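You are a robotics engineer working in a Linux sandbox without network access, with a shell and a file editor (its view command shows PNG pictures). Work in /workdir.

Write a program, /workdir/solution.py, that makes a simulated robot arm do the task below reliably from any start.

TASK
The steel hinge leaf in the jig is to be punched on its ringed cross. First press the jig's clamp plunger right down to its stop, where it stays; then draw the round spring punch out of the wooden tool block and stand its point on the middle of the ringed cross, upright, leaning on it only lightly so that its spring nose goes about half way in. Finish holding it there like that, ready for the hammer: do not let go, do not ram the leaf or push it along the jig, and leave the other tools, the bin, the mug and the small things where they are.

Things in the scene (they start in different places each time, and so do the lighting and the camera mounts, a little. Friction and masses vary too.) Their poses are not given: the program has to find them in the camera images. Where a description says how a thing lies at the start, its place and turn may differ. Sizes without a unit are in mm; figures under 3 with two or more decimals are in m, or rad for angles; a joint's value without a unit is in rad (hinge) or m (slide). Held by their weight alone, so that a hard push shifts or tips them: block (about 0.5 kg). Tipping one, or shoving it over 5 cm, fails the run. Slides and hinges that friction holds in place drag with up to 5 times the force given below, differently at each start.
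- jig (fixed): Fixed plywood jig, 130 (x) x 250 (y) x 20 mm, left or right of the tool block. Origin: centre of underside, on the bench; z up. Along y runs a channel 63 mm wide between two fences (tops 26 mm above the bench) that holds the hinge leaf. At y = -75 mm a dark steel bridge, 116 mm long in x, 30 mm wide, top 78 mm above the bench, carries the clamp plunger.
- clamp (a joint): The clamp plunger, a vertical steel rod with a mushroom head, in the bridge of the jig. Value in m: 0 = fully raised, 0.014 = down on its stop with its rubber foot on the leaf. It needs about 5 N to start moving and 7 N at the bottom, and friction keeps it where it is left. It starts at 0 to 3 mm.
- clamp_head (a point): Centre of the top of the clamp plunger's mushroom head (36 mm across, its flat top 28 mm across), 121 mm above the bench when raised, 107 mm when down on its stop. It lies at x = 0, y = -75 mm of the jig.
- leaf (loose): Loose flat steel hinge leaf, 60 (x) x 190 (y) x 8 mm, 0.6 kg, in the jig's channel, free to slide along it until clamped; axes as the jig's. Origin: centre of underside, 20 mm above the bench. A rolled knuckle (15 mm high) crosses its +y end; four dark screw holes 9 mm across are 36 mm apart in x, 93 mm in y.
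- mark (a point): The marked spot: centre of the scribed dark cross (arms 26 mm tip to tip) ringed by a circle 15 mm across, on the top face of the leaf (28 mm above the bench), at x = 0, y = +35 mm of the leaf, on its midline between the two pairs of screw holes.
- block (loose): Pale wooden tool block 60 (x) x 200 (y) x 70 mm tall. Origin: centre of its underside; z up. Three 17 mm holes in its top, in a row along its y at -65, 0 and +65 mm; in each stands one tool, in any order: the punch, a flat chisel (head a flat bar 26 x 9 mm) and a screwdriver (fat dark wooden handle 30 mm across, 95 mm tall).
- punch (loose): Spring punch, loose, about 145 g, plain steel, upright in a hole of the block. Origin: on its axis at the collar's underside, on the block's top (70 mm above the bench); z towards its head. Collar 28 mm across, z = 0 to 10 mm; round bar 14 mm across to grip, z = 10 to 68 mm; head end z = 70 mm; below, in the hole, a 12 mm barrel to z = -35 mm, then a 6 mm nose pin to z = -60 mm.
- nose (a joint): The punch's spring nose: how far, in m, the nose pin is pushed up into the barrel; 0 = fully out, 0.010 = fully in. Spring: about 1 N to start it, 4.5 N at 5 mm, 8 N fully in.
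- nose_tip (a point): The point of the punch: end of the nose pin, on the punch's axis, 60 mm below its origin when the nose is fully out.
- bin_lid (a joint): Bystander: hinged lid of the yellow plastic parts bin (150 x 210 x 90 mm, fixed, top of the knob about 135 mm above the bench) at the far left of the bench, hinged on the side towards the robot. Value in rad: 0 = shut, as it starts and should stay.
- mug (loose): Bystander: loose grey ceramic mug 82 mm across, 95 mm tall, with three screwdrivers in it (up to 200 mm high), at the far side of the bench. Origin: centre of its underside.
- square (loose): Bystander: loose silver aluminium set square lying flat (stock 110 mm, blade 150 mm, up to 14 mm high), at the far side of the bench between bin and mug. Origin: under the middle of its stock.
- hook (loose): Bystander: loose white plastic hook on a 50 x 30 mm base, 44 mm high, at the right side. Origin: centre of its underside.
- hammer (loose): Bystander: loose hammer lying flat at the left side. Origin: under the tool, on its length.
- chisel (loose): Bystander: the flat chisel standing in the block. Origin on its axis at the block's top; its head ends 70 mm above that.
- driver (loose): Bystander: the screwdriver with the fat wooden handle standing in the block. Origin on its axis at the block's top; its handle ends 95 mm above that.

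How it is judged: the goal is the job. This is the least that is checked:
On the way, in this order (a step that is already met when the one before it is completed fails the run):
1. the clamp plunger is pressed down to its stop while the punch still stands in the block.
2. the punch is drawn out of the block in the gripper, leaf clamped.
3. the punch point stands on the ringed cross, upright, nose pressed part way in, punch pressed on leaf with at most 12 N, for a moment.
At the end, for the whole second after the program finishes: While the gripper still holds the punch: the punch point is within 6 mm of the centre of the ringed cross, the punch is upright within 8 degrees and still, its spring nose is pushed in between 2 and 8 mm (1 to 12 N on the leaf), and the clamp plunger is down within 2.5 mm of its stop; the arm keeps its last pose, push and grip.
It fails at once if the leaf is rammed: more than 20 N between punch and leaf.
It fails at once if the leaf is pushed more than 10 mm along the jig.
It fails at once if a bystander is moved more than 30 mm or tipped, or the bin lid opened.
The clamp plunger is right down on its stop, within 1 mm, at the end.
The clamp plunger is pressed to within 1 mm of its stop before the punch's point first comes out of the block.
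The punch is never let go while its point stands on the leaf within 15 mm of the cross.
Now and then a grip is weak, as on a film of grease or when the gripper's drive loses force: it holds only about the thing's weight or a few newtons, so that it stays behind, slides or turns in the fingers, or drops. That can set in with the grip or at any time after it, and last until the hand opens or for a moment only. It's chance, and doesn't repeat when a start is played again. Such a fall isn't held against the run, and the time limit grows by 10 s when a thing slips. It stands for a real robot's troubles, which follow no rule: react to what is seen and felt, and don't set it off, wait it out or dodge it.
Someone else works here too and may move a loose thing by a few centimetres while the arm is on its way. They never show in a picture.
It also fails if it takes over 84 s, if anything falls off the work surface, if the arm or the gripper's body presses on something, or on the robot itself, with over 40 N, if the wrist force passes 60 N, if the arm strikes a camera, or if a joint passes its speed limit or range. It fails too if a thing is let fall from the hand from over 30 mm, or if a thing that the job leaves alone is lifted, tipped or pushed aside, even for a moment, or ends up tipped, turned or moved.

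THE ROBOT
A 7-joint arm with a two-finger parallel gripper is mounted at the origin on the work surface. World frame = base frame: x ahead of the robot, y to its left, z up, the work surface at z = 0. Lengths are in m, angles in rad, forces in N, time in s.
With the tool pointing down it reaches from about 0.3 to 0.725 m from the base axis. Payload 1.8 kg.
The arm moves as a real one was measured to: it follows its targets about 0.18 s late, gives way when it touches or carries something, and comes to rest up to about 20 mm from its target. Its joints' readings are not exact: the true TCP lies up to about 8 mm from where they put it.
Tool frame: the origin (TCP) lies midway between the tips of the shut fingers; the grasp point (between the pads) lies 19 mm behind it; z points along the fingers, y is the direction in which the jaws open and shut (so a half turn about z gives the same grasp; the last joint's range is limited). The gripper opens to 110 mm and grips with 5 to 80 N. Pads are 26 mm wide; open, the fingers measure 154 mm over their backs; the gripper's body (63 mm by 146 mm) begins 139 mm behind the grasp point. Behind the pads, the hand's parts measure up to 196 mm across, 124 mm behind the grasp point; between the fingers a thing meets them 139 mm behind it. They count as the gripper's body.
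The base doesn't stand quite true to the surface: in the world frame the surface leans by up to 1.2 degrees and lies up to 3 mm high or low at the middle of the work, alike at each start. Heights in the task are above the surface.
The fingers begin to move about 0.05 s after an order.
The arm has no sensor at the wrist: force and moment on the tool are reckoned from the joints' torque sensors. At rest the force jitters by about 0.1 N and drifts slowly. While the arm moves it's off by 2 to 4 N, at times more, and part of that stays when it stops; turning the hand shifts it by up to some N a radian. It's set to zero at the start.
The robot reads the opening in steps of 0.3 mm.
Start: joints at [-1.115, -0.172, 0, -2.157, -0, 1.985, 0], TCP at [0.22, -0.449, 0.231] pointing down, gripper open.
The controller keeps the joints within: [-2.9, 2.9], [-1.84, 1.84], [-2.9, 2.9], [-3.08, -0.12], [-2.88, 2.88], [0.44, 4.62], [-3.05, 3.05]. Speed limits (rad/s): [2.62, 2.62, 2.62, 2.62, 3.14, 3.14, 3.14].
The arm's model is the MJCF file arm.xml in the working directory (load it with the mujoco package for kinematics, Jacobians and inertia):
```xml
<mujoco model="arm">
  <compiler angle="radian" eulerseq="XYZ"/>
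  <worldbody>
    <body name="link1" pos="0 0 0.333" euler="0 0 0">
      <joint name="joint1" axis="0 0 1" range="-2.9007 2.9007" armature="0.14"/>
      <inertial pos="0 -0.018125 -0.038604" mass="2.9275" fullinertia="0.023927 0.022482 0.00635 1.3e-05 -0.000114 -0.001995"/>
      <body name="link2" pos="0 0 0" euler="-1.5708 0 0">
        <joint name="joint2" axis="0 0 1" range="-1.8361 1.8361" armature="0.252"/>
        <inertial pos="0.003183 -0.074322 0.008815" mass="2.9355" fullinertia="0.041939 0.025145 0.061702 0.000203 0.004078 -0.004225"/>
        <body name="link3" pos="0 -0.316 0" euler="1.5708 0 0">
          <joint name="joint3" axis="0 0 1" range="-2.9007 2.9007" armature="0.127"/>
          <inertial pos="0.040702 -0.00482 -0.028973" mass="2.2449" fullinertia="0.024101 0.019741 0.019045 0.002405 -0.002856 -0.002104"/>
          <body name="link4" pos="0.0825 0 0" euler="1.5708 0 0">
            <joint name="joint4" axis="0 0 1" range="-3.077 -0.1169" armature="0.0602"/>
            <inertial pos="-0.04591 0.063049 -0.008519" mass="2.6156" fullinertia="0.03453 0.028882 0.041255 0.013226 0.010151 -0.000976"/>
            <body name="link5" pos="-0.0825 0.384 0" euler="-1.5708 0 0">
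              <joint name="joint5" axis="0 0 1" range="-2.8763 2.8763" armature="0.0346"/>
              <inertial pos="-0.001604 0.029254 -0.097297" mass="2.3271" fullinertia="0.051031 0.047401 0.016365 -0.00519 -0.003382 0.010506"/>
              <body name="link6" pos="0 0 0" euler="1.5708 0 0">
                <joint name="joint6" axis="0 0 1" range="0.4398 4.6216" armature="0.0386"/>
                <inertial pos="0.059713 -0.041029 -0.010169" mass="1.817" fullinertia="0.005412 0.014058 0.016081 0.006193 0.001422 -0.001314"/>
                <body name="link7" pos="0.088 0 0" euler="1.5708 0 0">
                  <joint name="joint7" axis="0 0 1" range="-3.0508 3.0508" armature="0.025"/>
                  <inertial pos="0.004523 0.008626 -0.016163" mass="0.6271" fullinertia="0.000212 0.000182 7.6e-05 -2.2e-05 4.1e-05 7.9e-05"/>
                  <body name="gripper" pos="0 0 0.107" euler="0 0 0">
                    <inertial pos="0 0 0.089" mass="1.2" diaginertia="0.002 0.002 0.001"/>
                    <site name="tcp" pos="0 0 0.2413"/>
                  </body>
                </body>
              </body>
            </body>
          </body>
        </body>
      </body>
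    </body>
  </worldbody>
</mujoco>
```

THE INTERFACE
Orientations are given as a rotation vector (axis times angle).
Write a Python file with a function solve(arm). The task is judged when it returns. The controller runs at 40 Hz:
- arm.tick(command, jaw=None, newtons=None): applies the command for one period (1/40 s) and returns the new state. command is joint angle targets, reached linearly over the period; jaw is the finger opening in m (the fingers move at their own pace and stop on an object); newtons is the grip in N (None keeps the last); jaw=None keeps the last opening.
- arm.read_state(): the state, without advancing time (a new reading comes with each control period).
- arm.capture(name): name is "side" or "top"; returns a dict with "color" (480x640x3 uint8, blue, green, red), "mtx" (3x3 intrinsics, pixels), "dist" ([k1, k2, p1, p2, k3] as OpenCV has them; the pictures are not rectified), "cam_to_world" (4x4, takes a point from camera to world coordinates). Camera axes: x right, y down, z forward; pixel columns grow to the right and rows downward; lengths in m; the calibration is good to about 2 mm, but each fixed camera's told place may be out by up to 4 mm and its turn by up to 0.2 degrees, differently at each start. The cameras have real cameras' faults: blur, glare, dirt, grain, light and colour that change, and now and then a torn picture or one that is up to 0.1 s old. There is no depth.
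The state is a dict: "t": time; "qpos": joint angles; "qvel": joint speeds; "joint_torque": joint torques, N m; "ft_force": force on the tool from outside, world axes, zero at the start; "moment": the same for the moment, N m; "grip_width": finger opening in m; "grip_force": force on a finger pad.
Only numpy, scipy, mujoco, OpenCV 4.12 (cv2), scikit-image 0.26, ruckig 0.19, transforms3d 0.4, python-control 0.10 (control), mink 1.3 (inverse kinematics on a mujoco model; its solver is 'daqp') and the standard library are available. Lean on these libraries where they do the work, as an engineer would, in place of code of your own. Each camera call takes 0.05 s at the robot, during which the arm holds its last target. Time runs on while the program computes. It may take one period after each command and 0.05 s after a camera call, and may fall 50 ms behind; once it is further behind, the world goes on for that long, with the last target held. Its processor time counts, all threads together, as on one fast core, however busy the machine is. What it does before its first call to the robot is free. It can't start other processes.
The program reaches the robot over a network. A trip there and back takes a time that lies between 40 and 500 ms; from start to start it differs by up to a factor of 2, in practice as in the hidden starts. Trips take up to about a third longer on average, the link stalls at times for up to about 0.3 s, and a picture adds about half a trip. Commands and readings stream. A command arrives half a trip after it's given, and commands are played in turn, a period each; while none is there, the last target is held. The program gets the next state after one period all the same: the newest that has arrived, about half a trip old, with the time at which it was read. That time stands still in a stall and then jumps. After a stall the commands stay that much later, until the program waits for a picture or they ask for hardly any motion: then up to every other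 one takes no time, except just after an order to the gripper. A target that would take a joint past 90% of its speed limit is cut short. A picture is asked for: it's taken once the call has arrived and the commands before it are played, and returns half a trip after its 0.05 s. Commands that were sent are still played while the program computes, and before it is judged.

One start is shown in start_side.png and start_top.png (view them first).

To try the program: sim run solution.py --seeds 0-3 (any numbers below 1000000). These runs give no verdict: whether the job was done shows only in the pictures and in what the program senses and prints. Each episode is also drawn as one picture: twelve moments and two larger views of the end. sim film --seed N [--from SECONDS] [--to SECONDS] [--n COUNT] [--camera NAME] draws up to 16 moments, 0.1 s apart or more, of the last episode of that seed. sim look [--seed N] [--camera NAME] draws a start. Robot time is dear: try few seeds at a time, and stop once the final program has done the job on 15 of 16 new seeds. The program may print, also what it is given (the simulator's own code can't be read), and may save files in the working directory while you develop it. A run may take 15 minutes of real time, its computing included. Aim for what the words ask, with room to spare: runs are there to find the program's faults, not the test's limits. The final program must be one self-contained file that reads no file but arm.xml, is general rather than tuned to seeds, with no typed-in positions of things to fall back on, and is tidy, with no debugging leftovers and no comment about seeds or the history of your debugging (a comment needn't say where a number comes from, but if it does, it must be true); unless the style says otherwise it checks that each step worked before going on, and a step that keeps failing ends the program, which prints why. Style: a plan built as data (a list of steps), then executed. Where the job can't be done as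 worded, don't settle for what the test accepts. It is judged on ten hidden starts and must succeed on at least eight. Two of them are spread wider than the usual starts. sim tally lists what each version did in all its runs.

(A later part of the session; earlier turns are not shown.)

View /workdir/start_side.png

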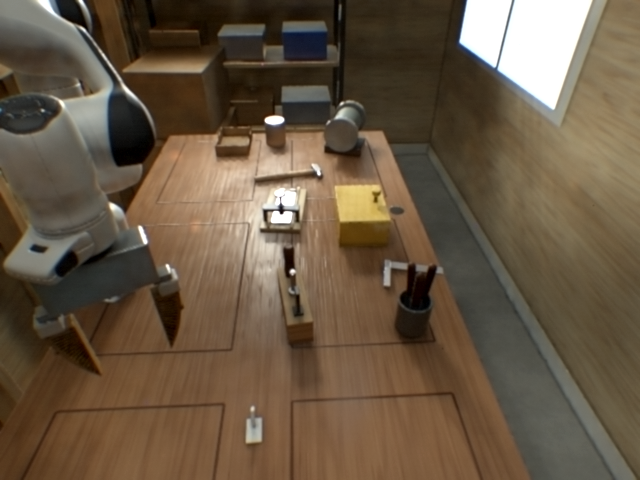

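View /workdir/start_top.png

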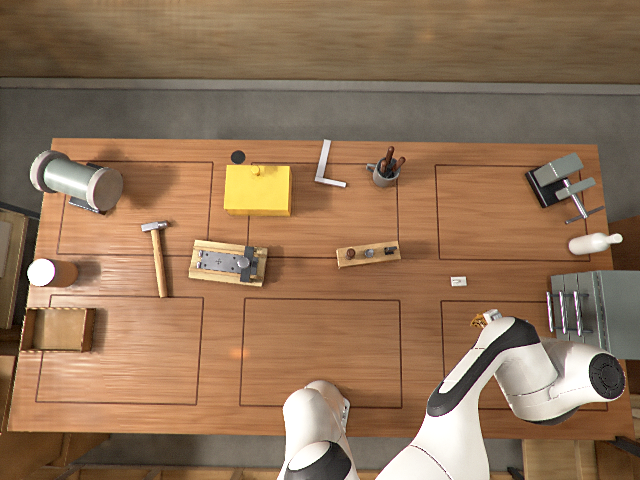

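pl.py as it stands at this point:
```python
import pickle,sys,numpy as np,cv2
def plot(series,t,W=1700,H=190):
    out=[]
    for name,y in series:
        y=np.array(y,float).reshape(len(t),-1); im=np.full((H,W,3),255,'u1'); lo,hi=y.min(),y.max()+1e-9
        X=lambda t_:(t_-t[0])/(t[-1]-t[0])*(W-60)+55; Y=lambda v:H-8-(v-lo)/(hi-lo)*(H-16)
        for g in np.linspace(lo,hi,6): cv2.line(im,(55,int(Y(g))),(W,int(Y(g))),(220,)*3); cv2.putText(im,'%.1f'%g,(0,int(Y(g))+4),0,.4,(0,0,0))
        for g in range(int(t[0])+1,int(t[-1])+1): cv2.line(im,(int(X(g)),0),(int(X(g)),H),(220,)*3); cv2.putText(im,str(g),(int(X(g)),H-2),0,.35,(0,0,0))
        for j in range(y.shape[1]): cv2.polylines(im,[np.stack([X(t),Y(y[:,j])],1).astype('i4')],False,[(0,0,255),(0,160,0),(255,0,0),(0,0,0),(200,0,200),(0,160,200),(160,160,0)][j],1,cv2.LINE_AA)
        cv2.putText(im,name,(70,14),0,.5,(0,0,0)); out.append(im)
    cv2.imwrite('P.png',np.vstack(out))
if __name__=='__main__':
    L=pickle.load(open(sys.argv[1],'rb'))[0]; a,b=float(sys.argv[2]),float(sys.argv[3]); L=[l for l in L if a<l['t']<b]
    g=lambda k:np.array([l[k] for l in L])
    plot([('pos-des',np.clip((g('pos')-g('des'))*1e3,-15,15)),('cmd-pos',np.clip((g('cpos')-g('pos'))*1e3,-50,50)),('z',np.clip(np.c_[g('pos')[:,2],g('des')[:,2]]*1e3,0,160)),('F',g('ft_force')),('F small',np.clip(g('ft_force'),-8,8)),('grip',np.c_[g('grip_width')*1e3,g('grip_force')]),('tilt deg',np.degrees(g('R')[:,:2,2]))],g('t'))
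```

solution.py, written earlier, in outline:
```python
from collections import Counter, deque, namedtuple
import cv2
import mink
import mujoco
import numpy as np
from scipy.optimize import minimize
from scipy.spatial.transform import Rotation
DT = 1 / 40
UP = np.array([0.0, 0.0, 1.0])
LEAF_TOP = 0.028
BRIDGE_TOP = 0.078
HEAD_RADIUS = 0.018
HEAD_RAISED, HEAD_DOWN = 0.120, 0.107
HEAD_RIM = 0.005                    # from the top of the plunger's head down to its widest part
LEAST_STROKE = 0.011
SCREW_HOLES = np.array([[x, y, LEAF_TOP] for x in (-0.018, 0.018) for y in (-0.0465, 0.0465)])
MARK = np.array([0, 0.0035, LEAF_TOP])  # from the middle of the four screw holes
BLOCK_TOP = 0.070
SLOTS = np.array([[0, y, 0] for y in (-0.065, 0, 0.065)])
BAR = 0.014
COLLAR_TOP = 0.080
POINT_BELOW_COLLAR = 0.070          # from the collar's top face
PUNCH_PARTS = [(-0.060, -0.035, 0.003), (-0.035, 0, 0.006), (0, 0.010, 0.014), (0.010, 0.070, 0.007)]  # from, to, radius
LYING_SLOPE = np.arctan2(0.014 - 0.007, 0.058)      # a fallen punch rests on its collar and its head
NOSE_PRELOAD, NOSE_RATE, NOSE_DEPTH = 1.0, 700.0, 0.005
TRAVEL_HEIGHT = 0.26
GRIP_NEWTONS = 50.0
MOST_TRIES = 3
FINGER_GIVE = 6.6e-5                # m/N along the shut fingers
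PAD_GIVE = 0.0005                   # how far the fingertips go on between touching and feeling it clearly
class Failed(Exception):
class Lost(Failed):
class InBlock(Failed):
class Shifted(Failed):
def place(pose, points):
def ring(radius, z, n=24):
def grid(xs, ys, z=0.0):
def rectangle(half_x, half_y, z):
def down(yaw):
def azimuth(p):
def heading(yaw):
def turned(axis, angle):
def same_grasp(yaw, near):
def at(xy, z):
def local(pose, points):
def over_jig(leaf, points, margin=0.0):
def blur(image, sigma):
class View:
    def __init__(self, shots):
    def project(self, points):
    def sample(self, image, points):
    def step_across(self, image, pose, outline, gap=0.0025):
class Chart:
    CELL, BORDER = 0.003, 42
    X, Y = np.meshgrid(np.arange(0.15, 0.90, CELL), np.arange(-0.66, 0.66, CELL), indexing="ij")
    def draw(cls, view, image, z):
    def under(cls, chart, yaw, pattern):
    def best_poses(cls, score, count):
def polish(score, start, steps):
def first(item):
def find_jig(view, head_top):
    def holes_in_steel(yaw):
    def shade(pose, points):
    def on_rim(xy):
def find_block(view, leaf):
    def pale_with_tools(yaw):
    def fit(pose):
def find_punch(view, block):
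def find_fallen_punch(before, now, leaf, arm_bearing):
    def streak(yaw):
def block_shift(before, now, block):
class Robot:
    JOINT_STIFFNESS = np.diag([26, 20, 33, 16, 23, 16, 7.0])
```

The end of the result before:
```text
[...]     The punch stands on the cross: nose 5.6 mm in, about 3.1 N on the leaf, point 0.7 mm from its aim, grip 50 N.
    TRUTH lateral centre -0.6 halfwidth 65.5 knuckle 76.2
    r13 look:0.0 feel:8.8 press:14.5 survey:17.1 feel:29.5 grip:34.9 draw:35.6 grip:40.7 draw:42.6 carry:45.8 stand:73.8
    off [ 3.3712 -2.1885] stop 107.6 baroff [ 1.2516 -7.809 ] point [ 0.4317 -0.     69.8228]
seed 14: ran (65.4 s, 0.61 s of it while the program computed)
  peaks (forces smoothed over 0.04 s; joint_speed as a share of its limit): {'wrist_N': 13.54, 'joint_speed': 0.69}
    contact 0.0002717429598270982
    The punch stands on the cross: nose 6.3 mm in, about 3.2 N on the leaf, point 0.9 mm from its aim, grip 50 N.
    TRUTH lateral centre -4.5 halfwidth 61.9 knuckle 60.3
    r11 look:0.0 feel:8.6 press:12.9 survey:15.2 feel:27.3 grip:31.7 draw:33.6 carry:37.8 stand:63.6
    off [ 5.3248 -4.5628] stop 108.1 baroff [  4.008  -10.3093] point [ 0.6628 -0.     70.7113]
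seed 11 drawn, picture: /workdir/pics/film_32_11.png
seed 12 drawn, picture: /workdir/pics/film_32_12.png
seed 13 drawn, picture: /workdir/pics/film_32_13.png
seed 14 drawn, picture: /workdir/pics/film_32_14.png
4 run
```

```bash
cd /workdir; python - <<'E'
import pickle,numpy as np
from solution import *
from pl import plot
np.set_printoptions(precision=3,suppress=True,linewidth=200)
L,P,I=pickle.load(open('d/r10.pkl','rb'))
for l in L[::120]: print(l['tag'],l['qpos'],(l['pos']-l['des'])*1e3)
out=[]
for k in (11,12,13):
    L,P,I=pickle.load(open(f'd/r{k}.pkl','rb')); j=I[-1][2]; S=[l for l in L if l['tag'].startswith('stand')][-1000:]
    Rz=turned(UP,-j['leaf'][2]); print(k,np.degrees(azimuth(Rz@j['stance'][:,0])),S[-1]['qpos'])
    g=lambda k:np.array([l[k] for l in S])
    out+=[('tip',(g('pos')-S[0]['pos'])@Rz.T*1e3),('F',g('ft_force')@Rz.T)]
plot(out,np.arange(1000)/40)
E
```

View /workdir/P.png

```text
feel the plunger [-1.115 -0.163  0.    -2.156 -0.     1.985  0.   ] [-0.011 -0.013  0.005]
feel the plunger [ 0.06   0.197  0.001 -2.    -0.001  2.198  0.861] [ 0.086 -0.616 19.345]
feel the plunger [ 0.062  0.226 -0.001 -2.016  0.001  2.244  0.375] [ 0.835 -0.608  0.203]
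press the plunger [ 0.056  0.215  0.004 -1.993 -0.002  2.2   -0.717] [ -6.877   2.638 -24.294]
press the plunger [ 0.054  0.219  0.    -1.973 -0.001  2.191 -0.716] [-0.357 -0.141  5.516]
survey [ 0.613 -0.333  0.002 -2.274 -0.001  1.943 -0.186] [ 51.997 -45.263  -8.88 ]
feel the punch [-0.423  0.475  0.001 -1.339 -0.001  1.821  0.438] [ 2.524 -0.964 20.969]
feel the punch [-0.424  0.545  0.001 -1.534  0.001  2.078  0.436] [-0.183  0.702  0.058]
feel the punch [-0.4    0.532 -0.002 -1.558 -0.003  2.087  2.026] [-0.582 -1.037 -0.755]
grip the punch [-0.415  0.583  0.002 -1.488 -0.     2.069  2.014] [-0.902  1.031  0.499]
draw the punch [-0.413  0.562 -0.002 -1.448  0.     2.008  2.014] [  0.148  -1.035 -25.039]
carry the punch [ 0.242  0.149 -0.173 -1.744  0.192  1.891  2.978] [  5.903 -26.408  44.708]
stand the punch [ 0.309  0.237 -0.21  -1.94   0.233  2.173  2.99 ] [  3.312 -17.051  -0.879]
stand the punch [ 0.329  0.27  -0.223 -1.969  0.249  2.236  2.99 ] [  3.213 -15.832  -5.432]
stand the punch [ 0.291  0.267 -0.203 -1.96   0.228  2.225  2.992] [  3.159 -14.65   -6.862]
stand the punch [ 0.334  0.274 -0.227 -1.973  0.253  2.242  2.99 ] [  2.931 -15.74   -4.593]
stand the punch [ 0.32   0.274 -0.221 -1.966  0.243  2.234  2.992] [  4.236 -21.523  -9.224]
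stand the punch [ 0.334  0.275 -0.228 -1.975  0.254  2.247  2.99 ] [  2.81  -15.87   -2.615]
11 -15.872223568478331 [ 0.396 -0.07   0.003 -2.237  0.001  2.168  0.394]
12 18.978971102620733 [-0.503 -0.061  0.008 -2.229 -0.001  2.166 -0.495]
13 21.363561683222823 [ 0.547  0.445 -0.002 -1.617  0.008  2.05   0.547]
```

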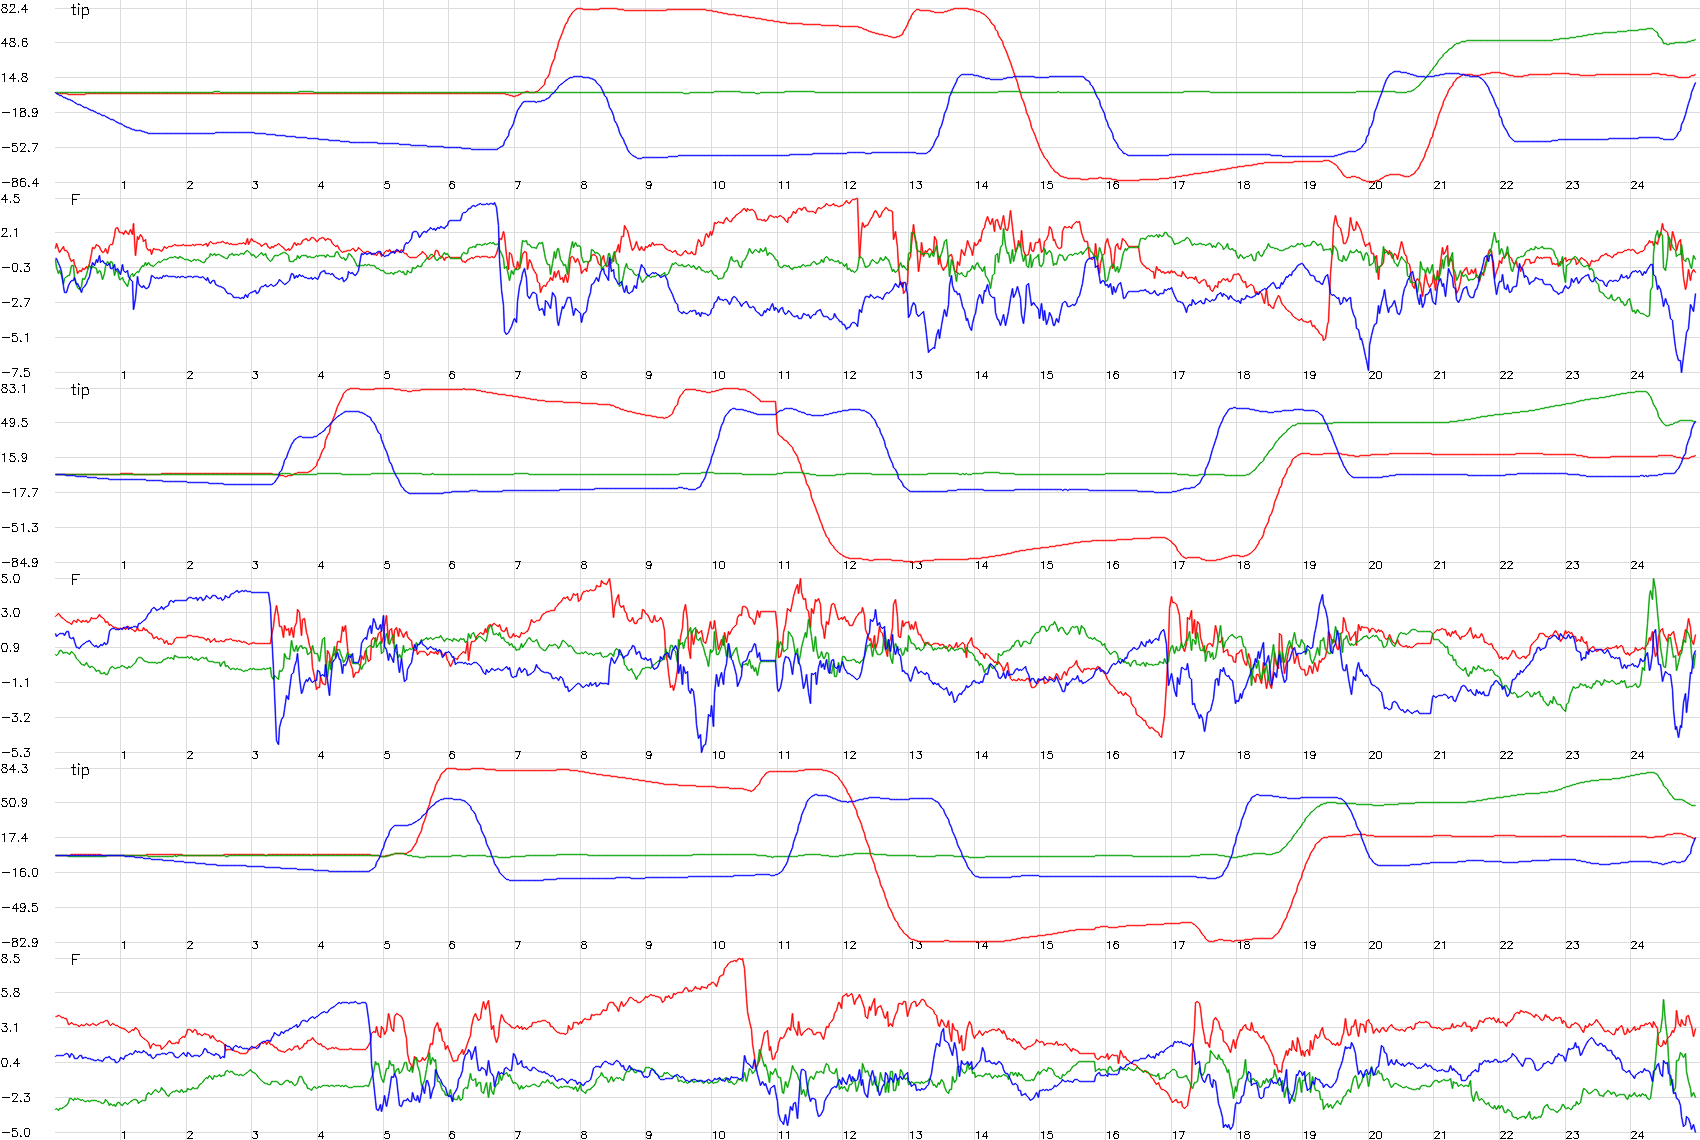

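```bash
cd /workdir; python - <<'E'
import pickle,numpy as np,cv2
from solution import *
from pl import plot
out=[]
for k in (11,12,13):
    L,P,I=pickle.load(open(f'd/r{k}.pkl','rb')); j=I[-1][2]; S=[l for l in L if l['tag'].startswith('stand')][-1000:]
    Rz=turned(UP,-j['leaf'][2])
    g=lambda k:np.array([l[k] for l in S])
    mark=place(j['leaf'],MARK)
    out+=[('tip',((g('pos')-S[0]['pos'])@Rz.T*1e3)[:,:2]),('pad',np.clip((g('grip_force')-g('grip_force')[0])*1e3,-60,60))]
plot(out,np.arange(1000)/40)
R=[]
for k in (0,2,4,7,9,8):
    L,P,I=pickle.load(open(f'd/r{k}.pkl','rb')); j=I[-1][2]
    s0=next(p for p in P if p[1]=='side'); e=P[-1]; v=View(e[5]); u=v.project(place(j['leaf'],MARK)).astype(int)
    c=lambda p:cv2.resize(np.mean([c['color'] for c in p[5]],0)[u[1]-20:u[1]+12,u[0]-14:u[0]+14],None,fx=10,fy=10,interpolation=cv2.INTER_CUBIC)
    a,b=c(s0),c(e); f=lambda a:np.clip(a/np.percentile(a,90),0,1.05)**3*230
    a,b=f(a),f(b); im=np.vstack([a,b,np.dstack([a.mean(2),a.mean(2),b.mean(2)])]); R.append(im.clip(0,255).astype('u1'))
cv2.imwrite('T.png',np.hstack(R))
E
```

View /workdir/P.png

View /workdir/T.png

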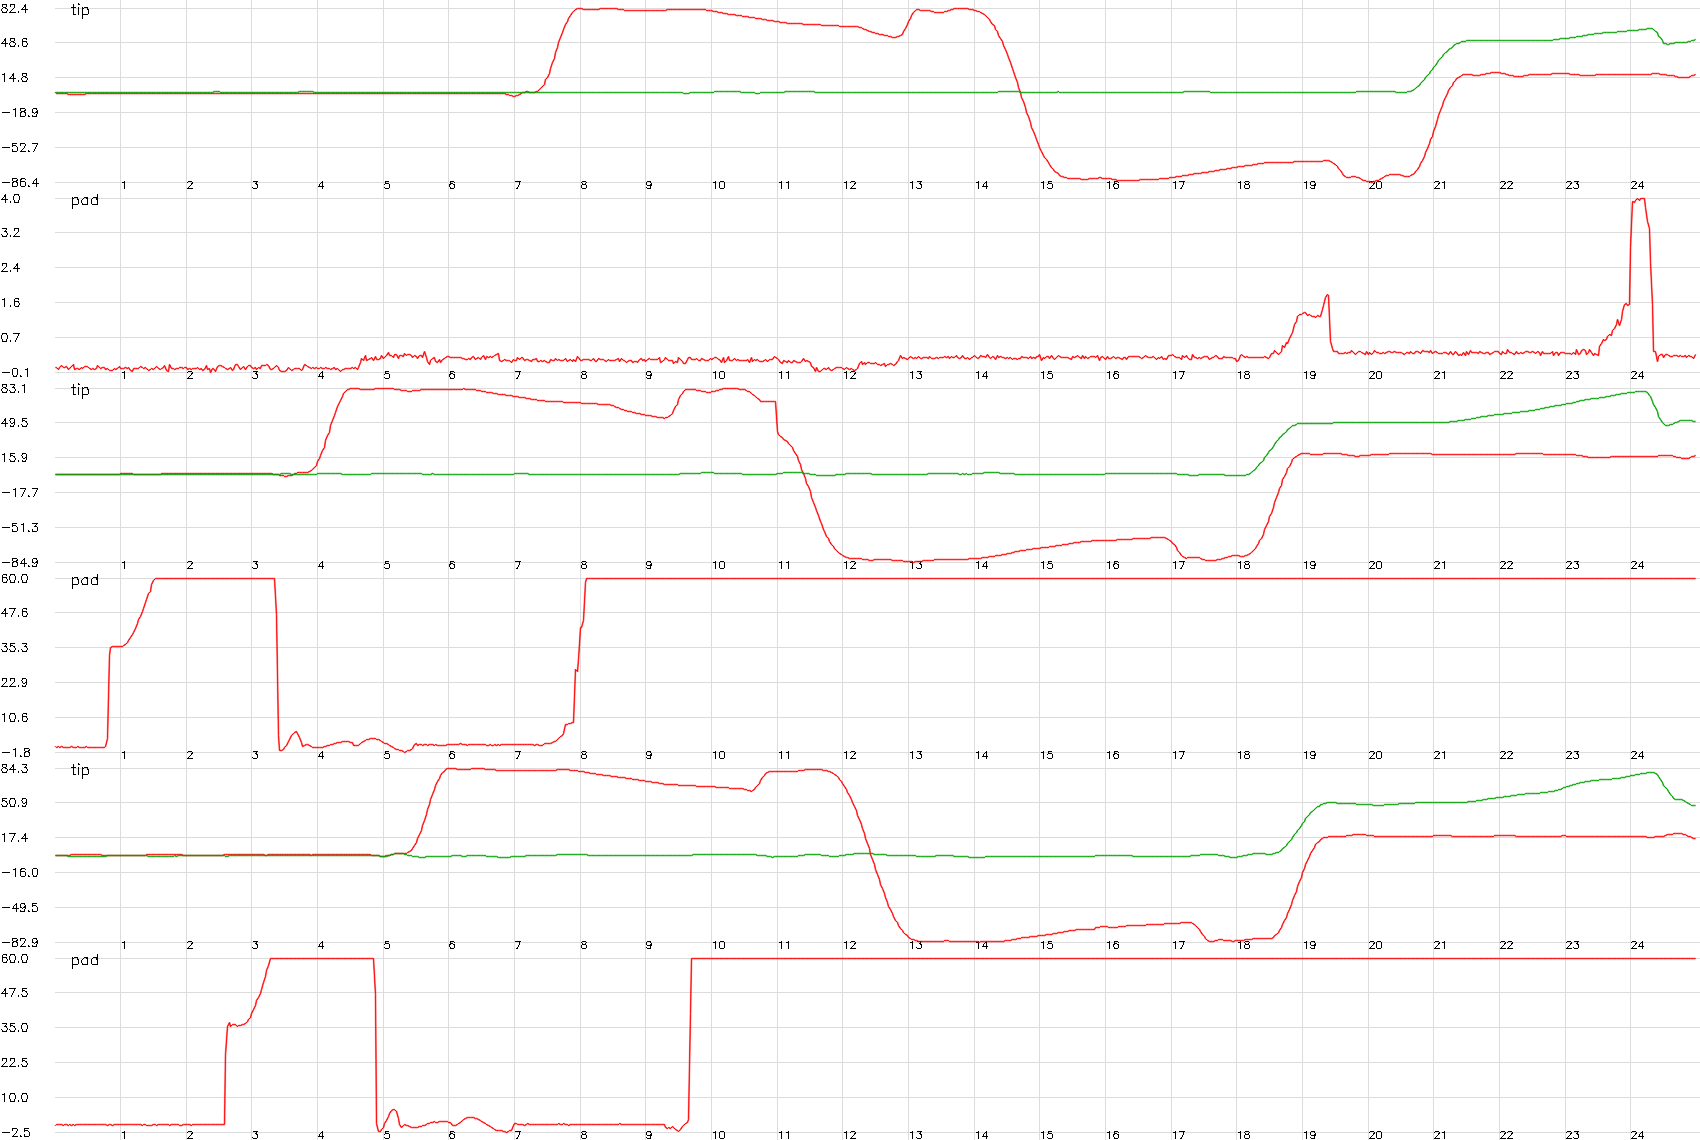

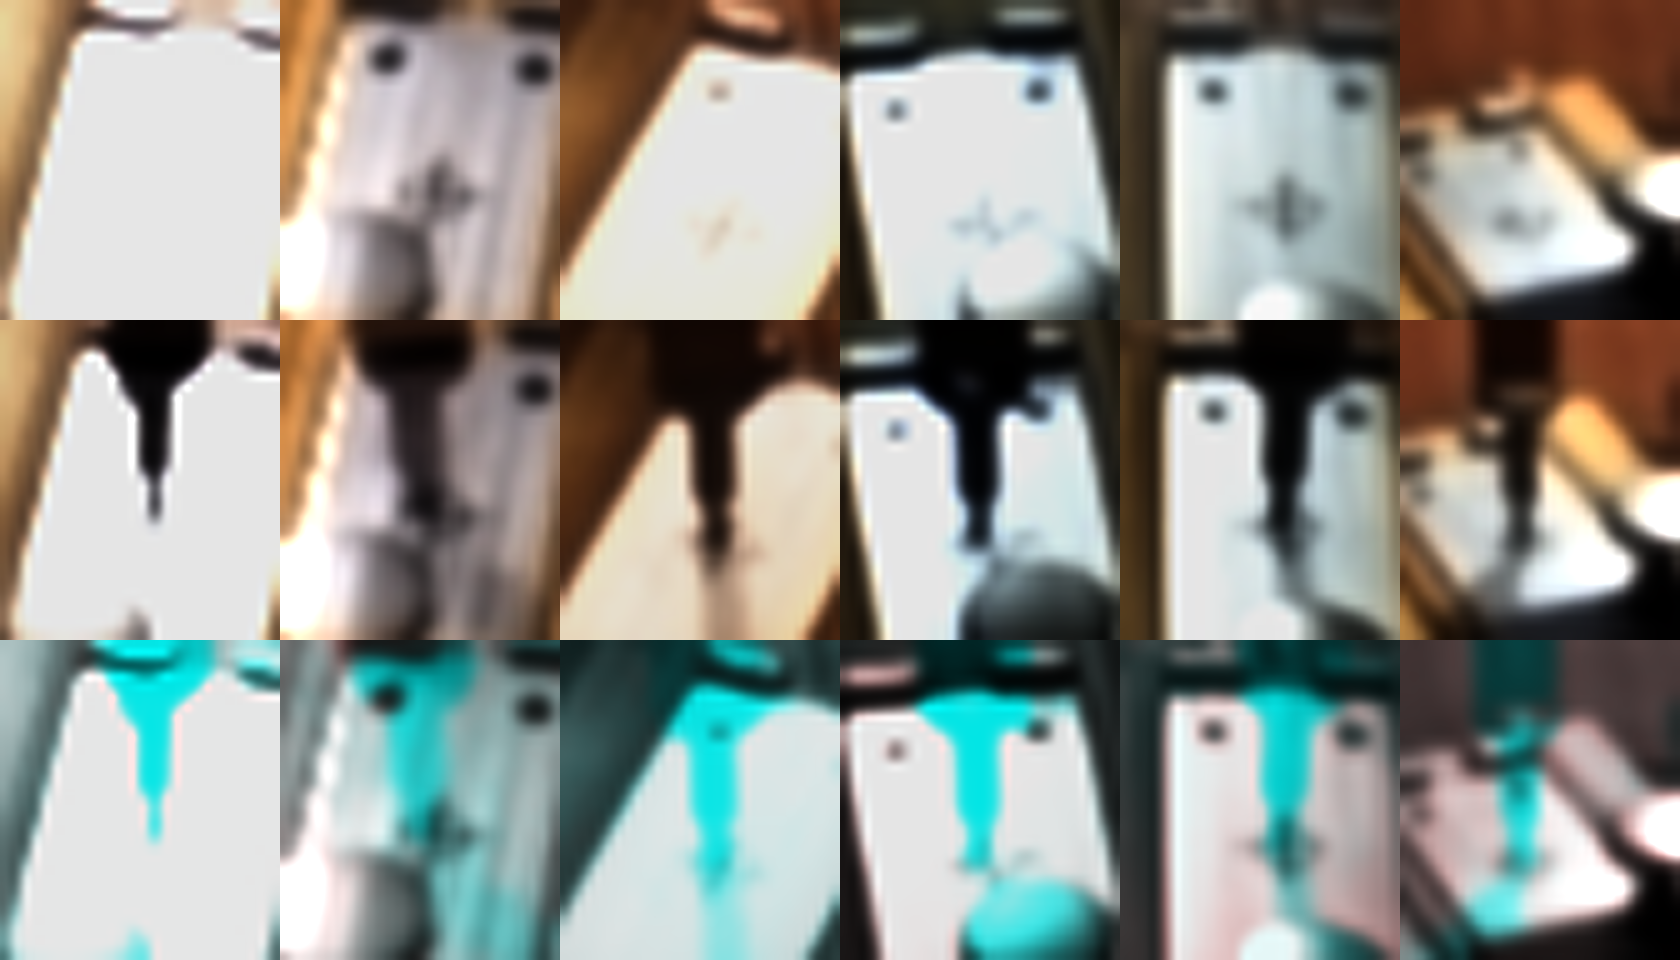

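```bash
cd /workdir; cat > t2.py <<'E'
import pickle,time
from solution import *
np.set_printoptions(precision=1,suppress=True,linewidth=200)
def segment(a,b,normal,runs): 
    P=np.linspace(a,b,runs*5); return P.reshape(-1,5,3),np.tile(normal,(runs,5,1))
def reg(v,leaf,head):
    jig=at(place(at(head,leaf[2]),[0,.075,0]),leaf[2]); L=local(jig,at(leaf,0))
    parts=[]
    for s in(-1,1):
        parts+=[segment((s*.030+L[0],-.02,.028),(s*.030+L[0],.085,.028),(1,0,0),3),segment((s*.065,-.03,.02),(s*.065,.12,.02),(1,0,0),3),
          segment((s*.058,-.088,.035),(s*.058,-.088,.074),(1,0,0),2),segment((-.055,s*.125,.02),(.055,s*.125,.02),(0,1.5,0),2)]
    parts+=[segment((-.05,-.09,.078),(.05,-.09,.078),(0,0,1.2),2),segment((-.05,-.06,.078),(.05,-.06,.078),(0,0,1.2),2)]
    O=tuple(np.vstack(p) for p in zip(*parts)); col=blur(v.log,.6)
    def f(d):
        P=O[0]+[0,0,d[1]]; st=np.linalg.norm(v.step_across(col,jig+[d[0],0,0],(P,O[1])),axis=-1); return np.mean(st/(st+.4))
    G=[(f(d),np.array(d)) for d in grid(np.arange(-.016,.017,.002),np.arange(-.016,.017,.002))[:,:2]]
    sc,d=polish(f,max(G,key=first)[1],(.001,.001))
    far=max(g[0] for g in G if abs(g[1][0]-d[0])>.005)
    return sc,far,d,place(jig+[d[0],0,0],O[0]+[0,0,d[1]])
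R=[]
for k in range(14):
    o=pickle.load(open(f'd/g{k}.pkl','rb')); leaf,h=find_jig(View([c for n,c in o if n=='top']),.12); v=View([c for n,c in o if n=='side']); t=time.time()
    sc,far,d,P=reg(v,leaf,h); print(k,'%.2f %.2f'%(sc,far),d*1e3,round(time.time()-t,2))
    im=cv2.resize((np.exp(v.log)-12).astype('u1'),None,fx=5,fy=5,interpolation=cv2.INTER_CUBIC)
    for u in v.project(P).reshape(-1,2): cv2.circle(im,tuple(np.rint((u+.5)*5-.5).astype(int)),1,(0,0,255),-1)
    u=(v.project(place(leaf,[0,-.05,.04]))*5).astype(int); im=np.pad(im,((250,250),(250,250),(0,0))); R.append(im[u[1]+40:u[1]+460,u[0]+70:u[0]+430])
R+=[R[0]*0]
cv2.imwrite('T.png',np.vstack([np.hstack(R[i*5:i*5+5]) for i in range(3)]))
E
python t2.py
```

View /workdir/T.png

```text
0 0.44 0.38 [-3.6 -7.2] 0.04
1 0.49 0.45 [  0.5 -16.5] 0.05
2 0.52 0.37 [ 2.3 -6.1] 0.05
3 0.43 0.33 [  2.7 -11.5] 0.04
4 0.49 0.37 [ -1.  -13.7] 0.05
5 0.52 0.38 [-2.5 -8.3] 0.04
6 0.51 0.41 [-2.6 -2.4] 0.04
7 0.26 0.19 [ -1.3 -10.8] 0.04
8 0.57 0.32 [  0.3 -14.1] 0.04
9 0.42 0.41 [-11.5 -14.8] 0.04
10 0.46 0.24 [ 3.8 -9.9] 0.04
11 0.53 0.45 [ -2. -12.] 0.04
12 0.54 0.44 [ 2.8 -4.2] 0.04
13 0.46 0.40 [ -5.7 -12.3] 0.05
```

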